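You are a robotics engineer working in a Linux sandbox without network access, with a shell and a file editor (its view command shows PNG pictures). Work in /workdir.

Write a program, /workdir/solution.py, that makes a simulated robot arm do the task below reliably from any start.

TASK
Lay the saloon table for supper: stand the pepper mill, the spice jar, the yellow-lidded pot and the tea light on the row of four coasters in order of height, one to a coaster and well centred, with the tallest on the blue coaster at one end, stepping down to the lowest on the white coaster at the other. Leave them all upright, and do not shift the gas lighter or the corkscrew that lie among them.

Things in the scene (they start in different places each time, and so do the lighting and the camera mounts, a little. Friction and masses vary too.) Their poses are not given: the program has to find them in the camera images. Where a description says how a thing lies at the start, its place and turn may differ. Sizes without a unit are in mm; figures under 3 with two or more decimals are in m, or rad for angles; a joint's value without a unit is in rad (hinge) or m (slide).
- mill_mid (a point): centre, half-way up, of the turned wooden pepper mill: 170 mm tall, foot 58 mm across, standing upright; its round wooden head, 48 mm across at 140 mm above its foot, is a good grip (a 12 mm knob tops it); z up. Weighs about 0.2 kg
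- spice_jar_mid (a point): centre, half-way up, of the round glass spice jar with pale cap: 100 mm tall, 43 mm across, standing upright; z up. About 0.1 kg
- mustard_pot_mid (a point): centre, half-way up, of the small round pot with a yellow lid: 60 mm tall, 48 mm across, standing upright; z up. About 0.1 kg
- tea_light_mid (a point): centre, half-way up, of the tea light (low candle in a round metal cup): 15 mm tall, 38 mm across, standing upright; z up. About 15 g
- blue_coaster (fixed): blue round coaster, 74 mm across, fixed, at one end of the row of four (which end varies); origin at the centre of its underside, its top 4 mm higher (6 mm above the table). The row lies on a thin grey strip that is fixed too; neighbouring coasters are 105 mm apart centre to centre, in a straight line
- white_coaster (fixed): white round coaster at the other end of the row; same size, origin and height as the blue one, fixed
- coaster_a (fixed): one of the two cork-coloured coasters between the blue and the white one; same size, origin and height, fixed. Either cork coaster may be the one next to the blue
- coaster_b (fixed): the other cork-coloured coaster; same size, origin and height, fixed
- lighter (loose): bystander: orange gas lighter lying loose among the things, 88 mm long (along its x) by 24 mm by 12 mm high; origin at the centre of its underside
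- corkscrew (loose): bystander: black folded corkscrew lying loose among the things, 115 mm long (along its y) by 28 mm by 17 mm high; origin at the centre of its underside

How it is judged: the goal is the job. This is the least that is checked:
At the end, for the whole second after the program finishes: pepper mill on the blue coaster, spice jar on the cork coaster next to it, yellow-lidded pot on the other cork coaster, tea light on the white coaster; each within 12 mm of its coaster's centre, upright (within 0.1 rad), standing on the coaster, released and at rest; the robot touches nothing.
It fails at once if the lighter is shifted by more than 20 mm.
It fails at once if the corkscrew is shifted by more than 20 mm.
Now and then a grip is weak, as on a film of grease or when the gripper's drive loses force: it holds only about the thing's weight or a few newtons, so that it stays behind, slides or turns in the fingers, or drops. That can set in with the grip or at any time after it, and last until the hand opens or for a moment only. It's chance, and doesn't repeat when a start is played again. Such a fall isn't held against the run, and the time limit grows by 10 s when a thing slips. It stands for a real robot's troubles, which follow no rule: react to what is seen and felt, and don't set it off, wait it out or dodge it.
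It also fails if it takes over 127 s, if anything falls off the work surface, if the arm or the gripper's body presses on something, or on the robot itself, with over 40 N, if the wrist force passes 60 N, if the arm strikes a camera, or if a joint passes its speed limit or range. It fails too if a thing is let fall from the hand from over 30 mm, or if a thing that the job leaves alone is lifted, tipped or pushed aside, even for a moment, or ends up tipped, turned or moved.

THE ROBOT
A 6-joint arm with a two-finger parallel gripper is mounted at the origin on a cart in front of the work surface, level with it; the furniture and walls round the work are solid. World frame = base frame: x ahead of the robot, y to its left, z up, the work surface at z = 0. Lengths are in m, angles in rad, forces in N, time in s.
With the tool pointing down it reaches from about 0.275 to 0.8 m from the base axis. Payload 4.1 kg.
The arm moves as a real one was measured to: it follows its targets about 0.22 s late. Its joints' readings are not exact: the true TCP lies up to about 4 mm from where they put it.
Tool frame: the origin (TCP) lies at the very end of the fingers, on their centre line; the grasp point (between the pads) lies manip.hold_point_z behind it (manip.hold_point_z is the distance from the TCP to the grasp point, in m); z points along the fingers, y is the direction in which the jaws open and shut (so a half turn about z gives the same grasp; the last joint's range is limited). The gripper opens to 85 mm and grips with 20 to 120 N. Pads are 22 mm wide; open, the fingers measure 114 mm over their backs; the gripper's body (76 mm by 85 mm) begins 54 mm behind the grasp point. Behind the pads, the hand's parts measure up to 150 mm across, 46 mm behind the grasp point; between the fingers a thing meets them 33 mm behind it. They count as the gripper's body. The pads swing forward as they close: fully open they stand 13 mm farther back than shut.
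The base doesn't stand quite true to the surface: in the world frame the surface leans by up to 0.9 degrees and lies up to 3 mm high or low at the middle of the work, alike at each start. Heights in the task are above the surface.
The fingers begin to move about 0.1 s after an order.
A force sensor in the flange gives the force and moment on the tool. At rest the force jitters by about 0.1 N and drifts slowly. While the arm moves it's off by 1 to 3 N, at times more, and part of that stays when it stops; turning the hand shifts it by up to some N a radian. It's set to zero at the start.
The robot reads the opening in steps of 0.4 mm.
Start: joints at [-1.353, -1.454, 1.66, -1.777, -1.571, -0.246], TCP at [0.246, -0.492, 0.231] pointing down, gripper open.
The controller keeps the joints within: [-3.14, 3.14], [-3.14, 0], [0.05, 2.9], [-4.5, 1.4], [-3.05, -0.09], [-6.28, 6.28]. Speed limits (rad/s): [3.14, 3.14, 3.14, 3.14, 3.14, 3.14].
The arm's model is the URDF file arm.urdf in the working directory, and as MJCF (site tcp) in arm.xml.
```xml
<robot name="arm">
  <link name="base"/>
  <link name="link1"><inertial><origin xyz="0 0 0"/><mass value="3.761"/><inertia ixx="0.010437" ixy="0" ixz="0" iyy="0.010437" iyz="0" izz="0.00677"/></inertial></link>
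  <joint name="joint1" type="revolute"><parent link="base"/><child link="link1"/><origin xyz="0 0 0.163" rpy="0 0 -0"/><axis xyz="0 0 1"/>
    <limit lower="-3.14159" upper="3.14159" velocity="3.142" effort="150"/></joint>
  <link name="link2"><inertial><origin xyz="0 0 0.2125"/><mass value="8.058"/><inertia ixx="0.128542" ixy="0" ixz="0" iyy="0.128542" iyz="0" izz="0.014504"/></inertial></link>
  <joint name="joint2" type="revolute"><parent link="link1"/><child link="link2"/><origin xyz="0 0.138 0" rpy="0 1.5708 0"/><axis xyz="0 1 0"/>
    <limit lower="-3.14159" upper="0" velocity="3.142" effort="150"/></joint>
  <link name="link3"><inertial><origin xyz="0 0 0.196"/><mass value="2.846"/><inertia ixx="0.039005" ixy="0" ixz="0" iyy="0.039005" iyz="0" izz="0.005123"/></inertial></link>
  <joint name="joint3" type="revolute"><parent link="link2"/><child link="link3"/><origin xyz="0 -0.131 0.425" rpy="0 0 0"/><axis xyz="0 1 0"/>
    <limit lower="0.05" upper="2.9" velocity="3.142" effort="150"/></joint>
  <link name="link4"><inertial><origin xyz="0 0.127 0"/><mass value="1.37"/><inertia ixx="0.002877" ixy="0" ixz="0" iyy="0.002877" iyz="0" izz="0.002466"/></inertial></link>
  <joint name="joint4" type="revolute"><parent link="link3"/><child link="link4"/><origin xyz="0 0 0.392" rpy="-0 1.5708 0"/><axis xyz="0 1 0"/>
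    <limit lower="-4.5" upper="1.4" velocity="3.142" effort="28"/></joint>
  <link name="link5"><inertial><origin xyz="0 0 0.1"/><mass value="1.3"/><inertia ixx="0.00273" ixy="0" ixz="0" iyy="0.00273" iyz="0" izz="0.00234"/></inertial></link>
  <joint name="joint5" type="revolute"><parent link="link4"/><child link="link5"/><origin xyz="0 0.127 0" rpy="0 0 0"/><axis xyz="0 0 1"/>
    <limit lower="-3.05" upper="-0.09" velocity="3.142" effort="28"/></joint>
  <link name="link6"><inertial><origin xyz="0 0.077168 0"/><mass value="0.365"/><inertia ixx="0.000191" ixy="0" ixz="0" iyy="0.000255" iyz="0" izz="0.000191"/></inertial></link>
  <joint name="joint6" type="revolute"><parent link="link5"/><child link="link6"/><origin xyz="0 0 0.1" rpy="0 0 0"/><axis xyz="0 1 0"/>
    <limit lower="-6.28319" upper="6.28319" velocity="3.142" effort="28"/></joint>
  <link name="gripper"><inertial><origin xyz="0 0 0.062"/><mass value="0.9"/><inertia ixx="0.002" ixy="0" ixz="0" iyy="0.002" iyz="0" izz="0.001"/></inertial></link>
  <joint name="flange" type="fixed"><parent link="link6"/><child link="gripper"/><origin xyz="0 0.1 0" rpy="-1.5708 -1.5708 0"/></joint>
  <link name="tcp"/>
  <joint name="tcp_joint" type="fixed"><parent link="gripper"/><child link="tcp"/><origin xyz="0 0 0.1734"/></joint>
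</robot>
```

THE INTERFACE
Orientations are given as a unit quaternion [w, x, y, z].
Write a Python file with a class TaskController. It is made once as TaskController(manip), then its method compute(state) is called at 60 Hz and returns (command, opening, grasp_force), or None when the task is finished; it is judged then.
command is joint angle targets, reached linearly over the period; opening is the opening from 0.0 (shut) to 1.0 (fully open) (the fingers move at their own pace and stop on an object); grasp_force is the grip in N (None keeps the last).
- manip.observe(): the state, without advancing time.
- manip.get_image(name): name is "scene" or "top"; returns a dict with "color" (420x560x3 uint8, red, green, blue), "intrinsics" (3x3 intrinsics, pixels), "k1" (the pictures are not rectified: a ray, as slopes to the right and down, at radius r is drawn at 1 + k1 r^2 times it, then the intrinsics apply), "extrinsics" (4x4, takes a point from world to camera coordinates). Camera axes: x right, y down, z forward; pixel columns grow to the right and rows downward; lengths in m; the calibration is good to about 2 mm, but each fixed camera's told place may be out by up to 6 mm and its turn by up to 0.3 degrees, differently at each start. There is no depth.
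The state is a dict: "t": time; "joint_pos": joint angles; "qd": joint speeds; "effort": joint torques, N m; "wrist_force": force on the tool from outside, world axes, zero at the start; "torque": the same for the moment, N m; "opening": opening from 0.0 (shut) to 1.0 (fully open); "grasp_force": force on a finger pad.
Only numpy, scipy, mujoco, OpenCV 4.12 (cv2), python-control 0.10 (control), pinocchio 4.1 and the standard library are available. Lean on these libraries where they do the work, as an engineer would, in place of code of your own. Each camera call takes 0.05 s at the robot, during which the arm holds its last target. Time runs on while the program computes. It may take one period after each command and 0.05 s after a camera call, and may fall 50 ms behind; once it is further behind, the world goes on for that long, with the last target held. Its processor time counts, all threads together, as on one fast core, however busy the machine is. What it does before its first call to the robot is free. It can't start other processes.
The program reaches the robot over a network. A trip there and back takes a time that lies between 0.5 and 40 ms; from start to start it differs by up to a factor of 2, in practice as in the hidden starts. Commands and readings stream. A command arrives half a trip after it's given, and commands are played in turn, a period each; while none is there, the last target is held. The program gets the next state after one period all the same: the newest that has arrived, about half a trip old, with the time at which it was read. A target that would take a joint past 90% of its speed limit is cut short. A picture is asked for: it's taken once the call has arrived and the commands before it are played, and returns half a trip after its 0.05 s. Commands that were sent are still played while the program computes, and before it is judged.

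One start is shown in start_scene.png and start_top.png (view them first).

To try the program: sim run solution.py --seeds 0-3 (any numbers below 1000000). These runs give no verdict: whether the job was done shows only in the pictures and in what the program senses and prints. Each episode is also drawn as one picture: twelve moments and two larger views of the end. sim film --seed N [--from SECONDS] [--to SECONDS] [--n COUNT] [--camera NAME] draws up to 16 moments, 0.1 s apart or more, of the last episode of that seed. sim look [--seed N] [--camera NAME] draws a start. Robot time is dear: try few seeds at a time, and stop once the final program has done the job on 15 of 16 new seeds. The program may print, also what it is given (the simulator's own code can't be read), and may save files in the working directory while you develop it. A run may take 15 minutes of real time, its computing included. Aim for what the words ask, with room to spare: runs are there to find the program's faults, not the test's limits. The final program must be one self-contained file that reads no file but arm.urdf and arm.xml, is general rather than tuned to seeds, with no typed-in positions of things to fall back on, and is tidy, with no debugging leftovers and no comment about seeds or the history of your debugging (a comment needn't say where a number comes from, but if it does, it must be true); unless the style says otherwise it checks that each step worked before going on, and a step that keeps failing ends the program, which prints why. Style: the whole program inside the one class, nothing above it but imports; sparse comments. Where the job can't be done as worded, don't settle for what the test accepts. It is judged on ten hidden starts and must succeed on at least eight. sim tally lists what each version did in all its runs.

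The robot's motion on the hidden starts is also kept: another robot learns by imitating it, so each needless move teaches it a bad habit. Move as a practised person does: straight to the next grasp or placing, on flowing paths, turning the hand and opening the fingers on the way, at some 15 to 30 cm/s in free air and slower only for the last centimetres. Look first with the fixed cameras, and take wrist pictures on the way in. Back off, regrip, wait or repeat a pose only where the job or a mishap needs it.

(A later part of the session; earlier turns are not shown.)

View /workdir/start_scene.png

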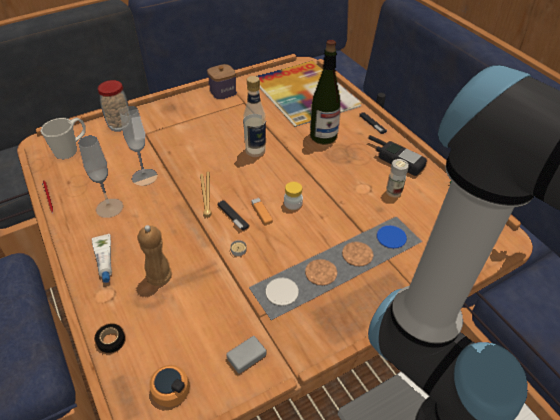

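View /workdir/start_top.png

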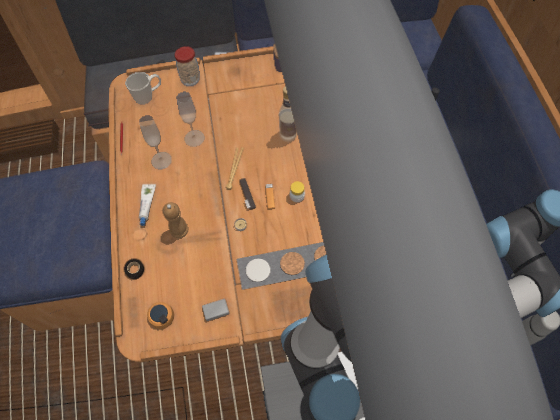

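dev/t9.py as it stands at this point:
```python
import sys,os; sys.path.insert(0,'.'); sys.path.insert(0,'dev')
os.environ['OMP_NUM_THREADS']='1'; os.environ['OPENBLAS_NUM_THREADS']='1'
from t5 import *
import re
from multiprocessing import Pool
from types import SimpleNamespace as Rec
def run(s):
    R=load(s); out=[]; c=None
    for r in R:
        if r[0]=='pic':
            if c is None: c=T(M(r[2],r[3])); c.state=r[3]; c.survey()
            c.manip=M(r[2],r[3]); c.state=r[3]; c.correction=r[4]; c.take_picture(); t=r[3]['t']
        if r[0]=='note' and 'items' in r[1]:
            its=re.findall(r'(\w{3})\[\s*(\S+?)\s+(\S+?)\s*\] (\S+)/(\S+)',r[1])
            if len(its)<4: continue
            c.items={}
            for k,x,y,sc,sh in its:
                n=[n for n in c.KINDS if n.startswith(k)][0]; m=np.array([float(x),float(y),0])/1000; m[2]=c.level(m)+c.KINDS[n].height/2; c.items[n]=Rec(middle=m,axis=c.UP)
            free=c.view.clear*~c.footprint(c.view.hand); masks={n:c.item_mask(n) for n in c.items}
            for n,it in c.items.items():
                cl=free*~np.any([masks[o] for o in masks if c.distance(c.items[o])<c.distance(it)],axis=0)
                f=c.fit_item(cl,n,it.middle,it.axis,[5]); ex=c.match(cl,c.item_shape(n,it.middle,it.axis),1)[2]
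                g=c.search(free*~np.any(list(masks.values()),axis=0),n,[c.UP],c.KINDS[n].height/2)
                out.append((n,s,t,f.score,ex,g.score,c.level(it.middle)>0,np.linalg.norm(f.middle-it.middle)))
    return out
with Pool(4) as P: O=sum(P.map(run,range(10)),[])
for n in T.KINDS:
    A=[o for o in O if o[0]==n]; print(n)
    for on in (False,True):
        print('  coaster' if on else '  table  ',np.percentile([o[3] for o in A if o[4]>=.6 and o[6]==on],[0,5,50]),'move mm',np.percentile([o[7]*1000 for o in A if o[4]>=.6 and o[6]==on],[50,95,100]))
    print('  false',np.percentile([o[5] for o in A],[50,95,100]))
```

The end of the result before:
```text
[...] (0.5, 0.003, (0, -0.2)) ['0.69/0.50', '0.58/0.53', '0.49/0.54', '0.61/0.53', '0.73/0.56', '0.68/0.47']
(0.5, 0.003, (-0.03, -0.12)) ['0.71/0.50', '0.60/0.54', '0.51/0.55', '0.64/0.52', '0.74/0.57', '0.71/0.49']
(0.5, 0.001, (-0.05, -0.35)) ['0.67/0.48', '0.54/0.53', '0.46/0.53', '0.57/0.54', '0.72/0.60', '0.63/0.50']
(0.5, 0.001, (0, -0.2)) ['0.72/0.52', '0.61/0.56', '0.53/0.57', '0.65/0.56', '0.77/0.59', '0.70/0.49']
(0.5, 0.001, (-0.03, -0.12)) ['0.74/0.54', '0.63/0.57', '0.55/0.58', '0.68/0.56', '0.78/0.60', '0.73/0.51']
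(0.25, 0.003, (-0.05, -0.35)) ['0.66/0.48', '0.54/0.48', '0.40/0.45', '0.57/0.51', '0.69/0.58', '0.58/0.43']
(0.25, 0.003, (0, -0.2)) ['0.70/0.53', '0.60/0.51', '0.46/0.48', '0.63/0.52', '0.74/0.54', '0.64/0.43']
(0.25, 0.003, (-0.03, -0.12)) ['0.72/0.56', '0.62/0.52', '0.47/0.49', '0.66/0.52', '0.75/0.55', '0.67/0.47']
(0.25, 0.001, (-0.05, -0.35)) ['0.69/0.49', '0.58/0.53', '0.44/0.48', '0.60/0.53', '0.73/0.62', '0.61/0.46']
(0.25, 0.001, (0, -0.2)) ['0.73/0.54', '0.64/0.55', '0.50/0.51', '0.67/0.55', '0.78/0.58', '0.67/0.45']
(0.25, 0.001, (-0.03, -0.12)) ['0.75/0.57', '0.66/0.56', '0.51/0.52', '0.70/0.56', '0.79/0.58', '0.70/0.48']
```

```bash
cd /workdir; sed -i "s/c.correction=r\[4\]; c.take_picture(); t=/c.correction=r[4]['scene']; c.take_picture(); t=/" dev/t9.py; python3 dev/t9.py; sed -n '/    def route/,/    # Kinematics/p' solution.py
```

```text
pepper mill
  table   [0.578 0.61  0.755] move mm [2.023 5.596 5.781]
  coaster [0.604 0.659 0.802] move mm [0.535 1.709 2.185]
  false [0.328 0.385 0.425]
spice jar
  table   [0.473 0.675 0.807] move mm [0.545 5.868 9.37 ]
  coaster [0.453 0.506 0.684] move mm [ 0.153  8.101 11.731]
  false [0.404 0.457 0.497]
yellow-lidded pot
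  table   [0.731 0.773 0.838] move mm [1.047 7.457 7.81 ]
  coaster [0.687 0.707 0.803] move mm [0.148 1.638 4.465]
  false [0.376 0.439 0.518]
tea light
  table   [0.087 0.74  0.805] move mm [ 0.538  7.502 14.32 ]
  coaster [0.459 0.54  0.684] move mm [0.131 1.795 2.163]
  false [0.403 0.465 0.783]
    def route(self, goal, rise, drop, gap):
        """Straight up by `rise`, over in the shortest arch that clears everything, straight down by `drop`."""
        lift = self.LIFT
        start, end = self.pose + rise * lift, goal + drop * lift
        across = np.r_[(end - start)[:2], 0, 0, 0]
        span = np.linalg.norm(across)
        side = np.array([-across[1], across[0], 0, 0, 0])
        balls = self.balls(self.items)
        unseen = [kind.height for name, kind in self.KINDS.items()
                  if name not in self.items and not (self.held and self.held.name == name)]

        def arch(up, down, swerve, count):
            u = np.linspace(0, 1, count)[:, None]
            second = start + (up * lift if rise else across / 3 + (up - heights[0]) * lift)
            third = end + (down * lift if drop else -across / 3 + (down - heights[0]) * lift)
            path = (1 - u) ** 3 * start + 3 * u * (1 - u) ** 2 * second + 3 * u * u * (1 - u) * third + u ** 3 * end
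            path[:, 3:] = start[3:] + u * u * (3 - 2 * u) * (end - start)[3:]
            return path + swerve * side * 16 * (u * (1 - u)) ** 2

        heights = min(0.05, 0.3 * span) + np.array([0, 0.03, 0.06, 0.1, 0.15, 0.21, 0.28])
        shapes = list(product(heights, heights, (0, 0.12, -0.12, 0.25, -0.25)))
        paths = np.array([arch(*shape, 25) for shape in shapes])
        steps = np.diff(paths[..., :3], axis=1)
        strides = np.linalg.norm(steps, axis=2) + 1e-9
        bends = np.linalg.norm(np.diff(steps / strides[..., None], axis=1), axis=2) / strides[:, 1:]
        lengths = strides.sum(1) + 0.1 * np.abs(shapes)[:, 2] + (0 if self.held else 0.002 * np.minimum(bends.max(1), 100))
        best = (np.inf, None)
        for index in np.argsort(lengths):
            if lengths[index] >= best[0]:
                break
            path = paths[index]
            room = self.clearance(path, balls, gap)
            eased = [room[k] + 0.2 * np.linalg.norm(path[:, :3] - path[k, :3], axis=1)[:, None] for k in (0, -1)]
            shortfall = (np.minimum(np.minimum(*eased) - 0.003, 0.02) - room).max(1, initial=0).sum()
            shortfall += max(path[:, 0].max() - max(0.72, start[0], end[0]), 0)
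            if unseen:
                below = self.KINDS[self.held.name].grip if self.held else 0
                shortfall += max(max(unseen) + 0.02 + below - path[8:17, 2].min(), 0)
            best = min(best, (lengths[index] + 30 * shortfall, shapes[index]), key=lambda option: option[0])
        return np.vstack([np.linspace(self.pose, start, 30), arch(*best[1], 200), np.linspace(end, goal, 30)])

    def schedule(self, path, stop):
        """One pose for each period along the path, easing through bends and toward the end."""
        metric = np.array([1, 1, 1] + [self.SPEED / self.TURN_RATE] * 2)
        along = np.r_[0, np.linalg.norm(np.diff(path * metric, axis=0), axis=1).cumsum()]
        even, step = np.linspace(0, along[-1] + 1e-6, max(int(along[-1] / 0.001), 5), retstep=True)
        path = np.array([np.interp(even, along, column) for column in path.T]).T
        bend = np.linalg.norm(gaussian_filter1d(np.gradient(np.gradient(path[:, :3], axis=0), axis=0), 4, axis=0), axis=1)
        speed = np.minimum(step * np.sqrt(self.ACCELERATION / (bend + 1e-12)), self.SPEED)
        speed = np.minimum(speed, np.interp(even[-1] - even, *stop))
        speed[[0, -1]] = 0
        gain = 2 * self.ACCELERATION * even
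        squared = np.minimum.accumulate(speed ** 2 - gain) + gain
        speed = np.sqrt(np.maximum(np.minimum.accumulate((squared + gain)[::-1])[::-1] - gain, 0))
        times = np.r_[0, (2 * step / (speed[1:] + speed[:-1])).cumsum()]
        ticks = np.arange(-4 * self.PERIOD, times[-1] + 5 * self.PERIOD, self.PERIOD)
        poses = np.array([np.interp(ticks, times, column) for column in path.T]).T
        return gaussian_filter1d(poses, 2.0, axis=0, mode="nearest", truncate=2.0)

    # Moving

    def aim(self, pose, velocity=0.0):
        """Commands a pose, leading it by its velocity to offset the arm's lag."""
        self.pose = np.array(pose)
        self.command = self.inverse(self.pose + self.LEAD * velocity, 2)

    def play(self, poses, start=1):
        for index in range(start, len(poses)):
            self.aim(poses[index], (poses[min(index + 1, len(poses) - 1)] - poses[index]) / self.PERIOD)
            yield index

    def brake(self, poses, index):
        places = index + np.r_[0, np.linspace(1, 0, 18).cumsum()]
        yield from self.play(np.array([np.interp(places, np.arange(len(poses)), column) for column in poses.T]).T)

    def ease_in(self, poses, start):
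        """Weights that bring a change of plan in smoothly from `start` on."""
        blend = self.ramp(np.arange(len(poses)), start, max(min(start + 18, len(poses) - 2), start + 1))
        return blend * blend * (3 - 2 * blend)

    def settle(self, tolerance):
        for _ in range(40):
            if np.linalg.norm(self.felt_position() - self.pose[:3]) < tolerance:
                return
            yield

    def recoil(self, lift):
        """Stops at a contact. The target runs ahead of the arm, so it is briefly drawn back past it."""
        here = self.felt_position() + lift * self.UP
        back = np.clip(here - self.pose[:3], -0.01, 0.01)
        for share in (3, 3, 2, 1, 0, 0):
            self.aim([*(here + share * back), *self.pose[3:]])
            yield

    def felt_position(self):
        return self.forward(self.state["joint_pos"])[0]

    def felt_gap(self):
        return self.state["opening"] * self.FULL_GAP

    def jolt(self):
        """Recent change in the wrist force; the slow drift of the reading drops out."""
        return self.forces[-1] - np.median(self.forces, axis=0)

    def work_fingers(self, gap, between):
        """Moves the fingers, using the moment before they start for a look at all but the item between them."""
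        self.gap, began = gap, self.state["t"]
        yield
        self.look(skip=between)
        readings = deque(maxlen=4)
        while self.state["t"] < began + 1.5:
            yield
            readings.append(self.felt_gap())
            stalled = len(readings) == 4 and np.ptp(readings) < 0.0005 and self.state["t"] > began + 0.3
            if stalled or abs(readings[-1] - gap) < 0.003:
                return

    def reach(self, poses, name, rise, depth):
        """Brings the open hand round an item. Until the camera is tied to the hand, takes a picture on the way in."""
        glance = None
        if not self.sightings:
            left = np.linalg.norm(poses[:, :3] - poses[-1, :3], axis=1)
            glance = np.count_nonzero(left > depth + 0.05)
        start, clear = 1, self.pose[2] + rise - 0.001
        while True:
            for index in self.play(poses, start):
                if self.pose[2] > clear:
                    self.gap = self.KINDS[name].width + self.SPARE_GAP
                yield
                if np.linalg.norm(self.jolt()) > 10:
                    yield from self.recoil(0.003)
                    return False
                if index == glance:
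                    break
            else:
                yield from self.settle(0.0015)
                return True
            before, began = self.items[name].middle, self.state["t"]
            self.aim(poses[index + 3], (poses[index + 4] - poses[index + 3]) / self.PERIOD)
            yield
            self.take_picture()
            self.sight_hand(1.0)
            start = index + min(round((self.state["t"] - began) / self.PERIOD) + 1, 10)
            poses[:, :3] += np.outer(self.ease_in(poses, start), self.items[name].middle - before)

    def carry(self, goal):
        """Carries the held item to `goal` and lowers it until it is felt to stand. False if it is lost on the way."""
        kind, width, grip = self.KINDS[self.held.name], self.felt_gap(), self.state["grasp_force"]
        slide = kind.height - kind.grip
        # The lift is straight for as long as an item that stayed behind would be between the fingers.
        rise, drop, hover = (0.07, 0.06, 0.008) if goal[4] else (max(slide - 0.01, 0.02), 0.02, 0.0)
        for _ in range(3):
            path = self.route(goal + hover * self.LIFT, rise, drop, width)
            poses = self.schedule(path, self.GRASP_STOP if hover else self.SOFT_STOP)
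            for index in self.play(poses):
                yield
                if self.felt_gap() < 0.009:
                    yield from self.brake(poses, index)
                    return False
                offset = self.felt_position() - goal[:3]
                if self.felt_gap() > width - 0.003:
                    self.held.last_felt = goal[:3] + offset
                if index > 25 and self.jolt()[2] > (2 if np.linalg.norm(offset) < 0.005 else 6):
                    yield from self.recoil(0.0)
                    if np.linalg.norm(offset[:2]) < 0.015 and offset[2] < slide + 0.005:
                        return True
                    print(f"The {self.held.name} met something; going higher.")
                    rise, hover = 0.03, slide
                    break
                if not hover and (abs(self.state["grasp_force"] - grip) > 2 or abs(self.felt_gap() - width) > 0.001):
                    # It may now hang lower in the fingers, so the hand stays high until it is over the coaster.
                    print(f"The {self.held.name} shifted in the fingers.")
                    hover = min(slide, poses[index:, 2].max() - goal[2]) + 1e-4
                    poses[:, 2] += self.extra_height(poses, index, goal[2] + hover)
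            else:
                return (yield from self.lower(goal[2] - 0.003, 0.018 if hover > 0.01 else 0.008))
        raise RuntimeError(f"the {self.held.name} keeps meeting something on its way")

    def extra_height(self, poses, index, end):
        """What to add to the heights from `index` on for the descent to finish at `end`."""
        top = index + poses[index:, 2].argmax()
        fallen = (poses[top, 2] - poses[:, 2]) * (np.arange(len(poses)) > top)
        return fallen * np.clip((end - poses[-1, 2]) / max(fallen[-1], 1e-6), 0, 1)

    def lower(self, floor, speed):
        while self.felt_position()[2] > floor + 0.0005 and self.felt_gap() > 0.009:
            if self.pose[2] < floor - 0.01:
                raise RuntimeError("the arm does not follow")
            self.aim(self.pose - speed * self.PERIOD * self.LIFT, -speed * self.LIFT)
            yield
            if self.jolt()[2] > 1.5:
                break
        yield from self.recoil(0.0)
        return self.felt_gap() > 0.009

    # Kinematics
```

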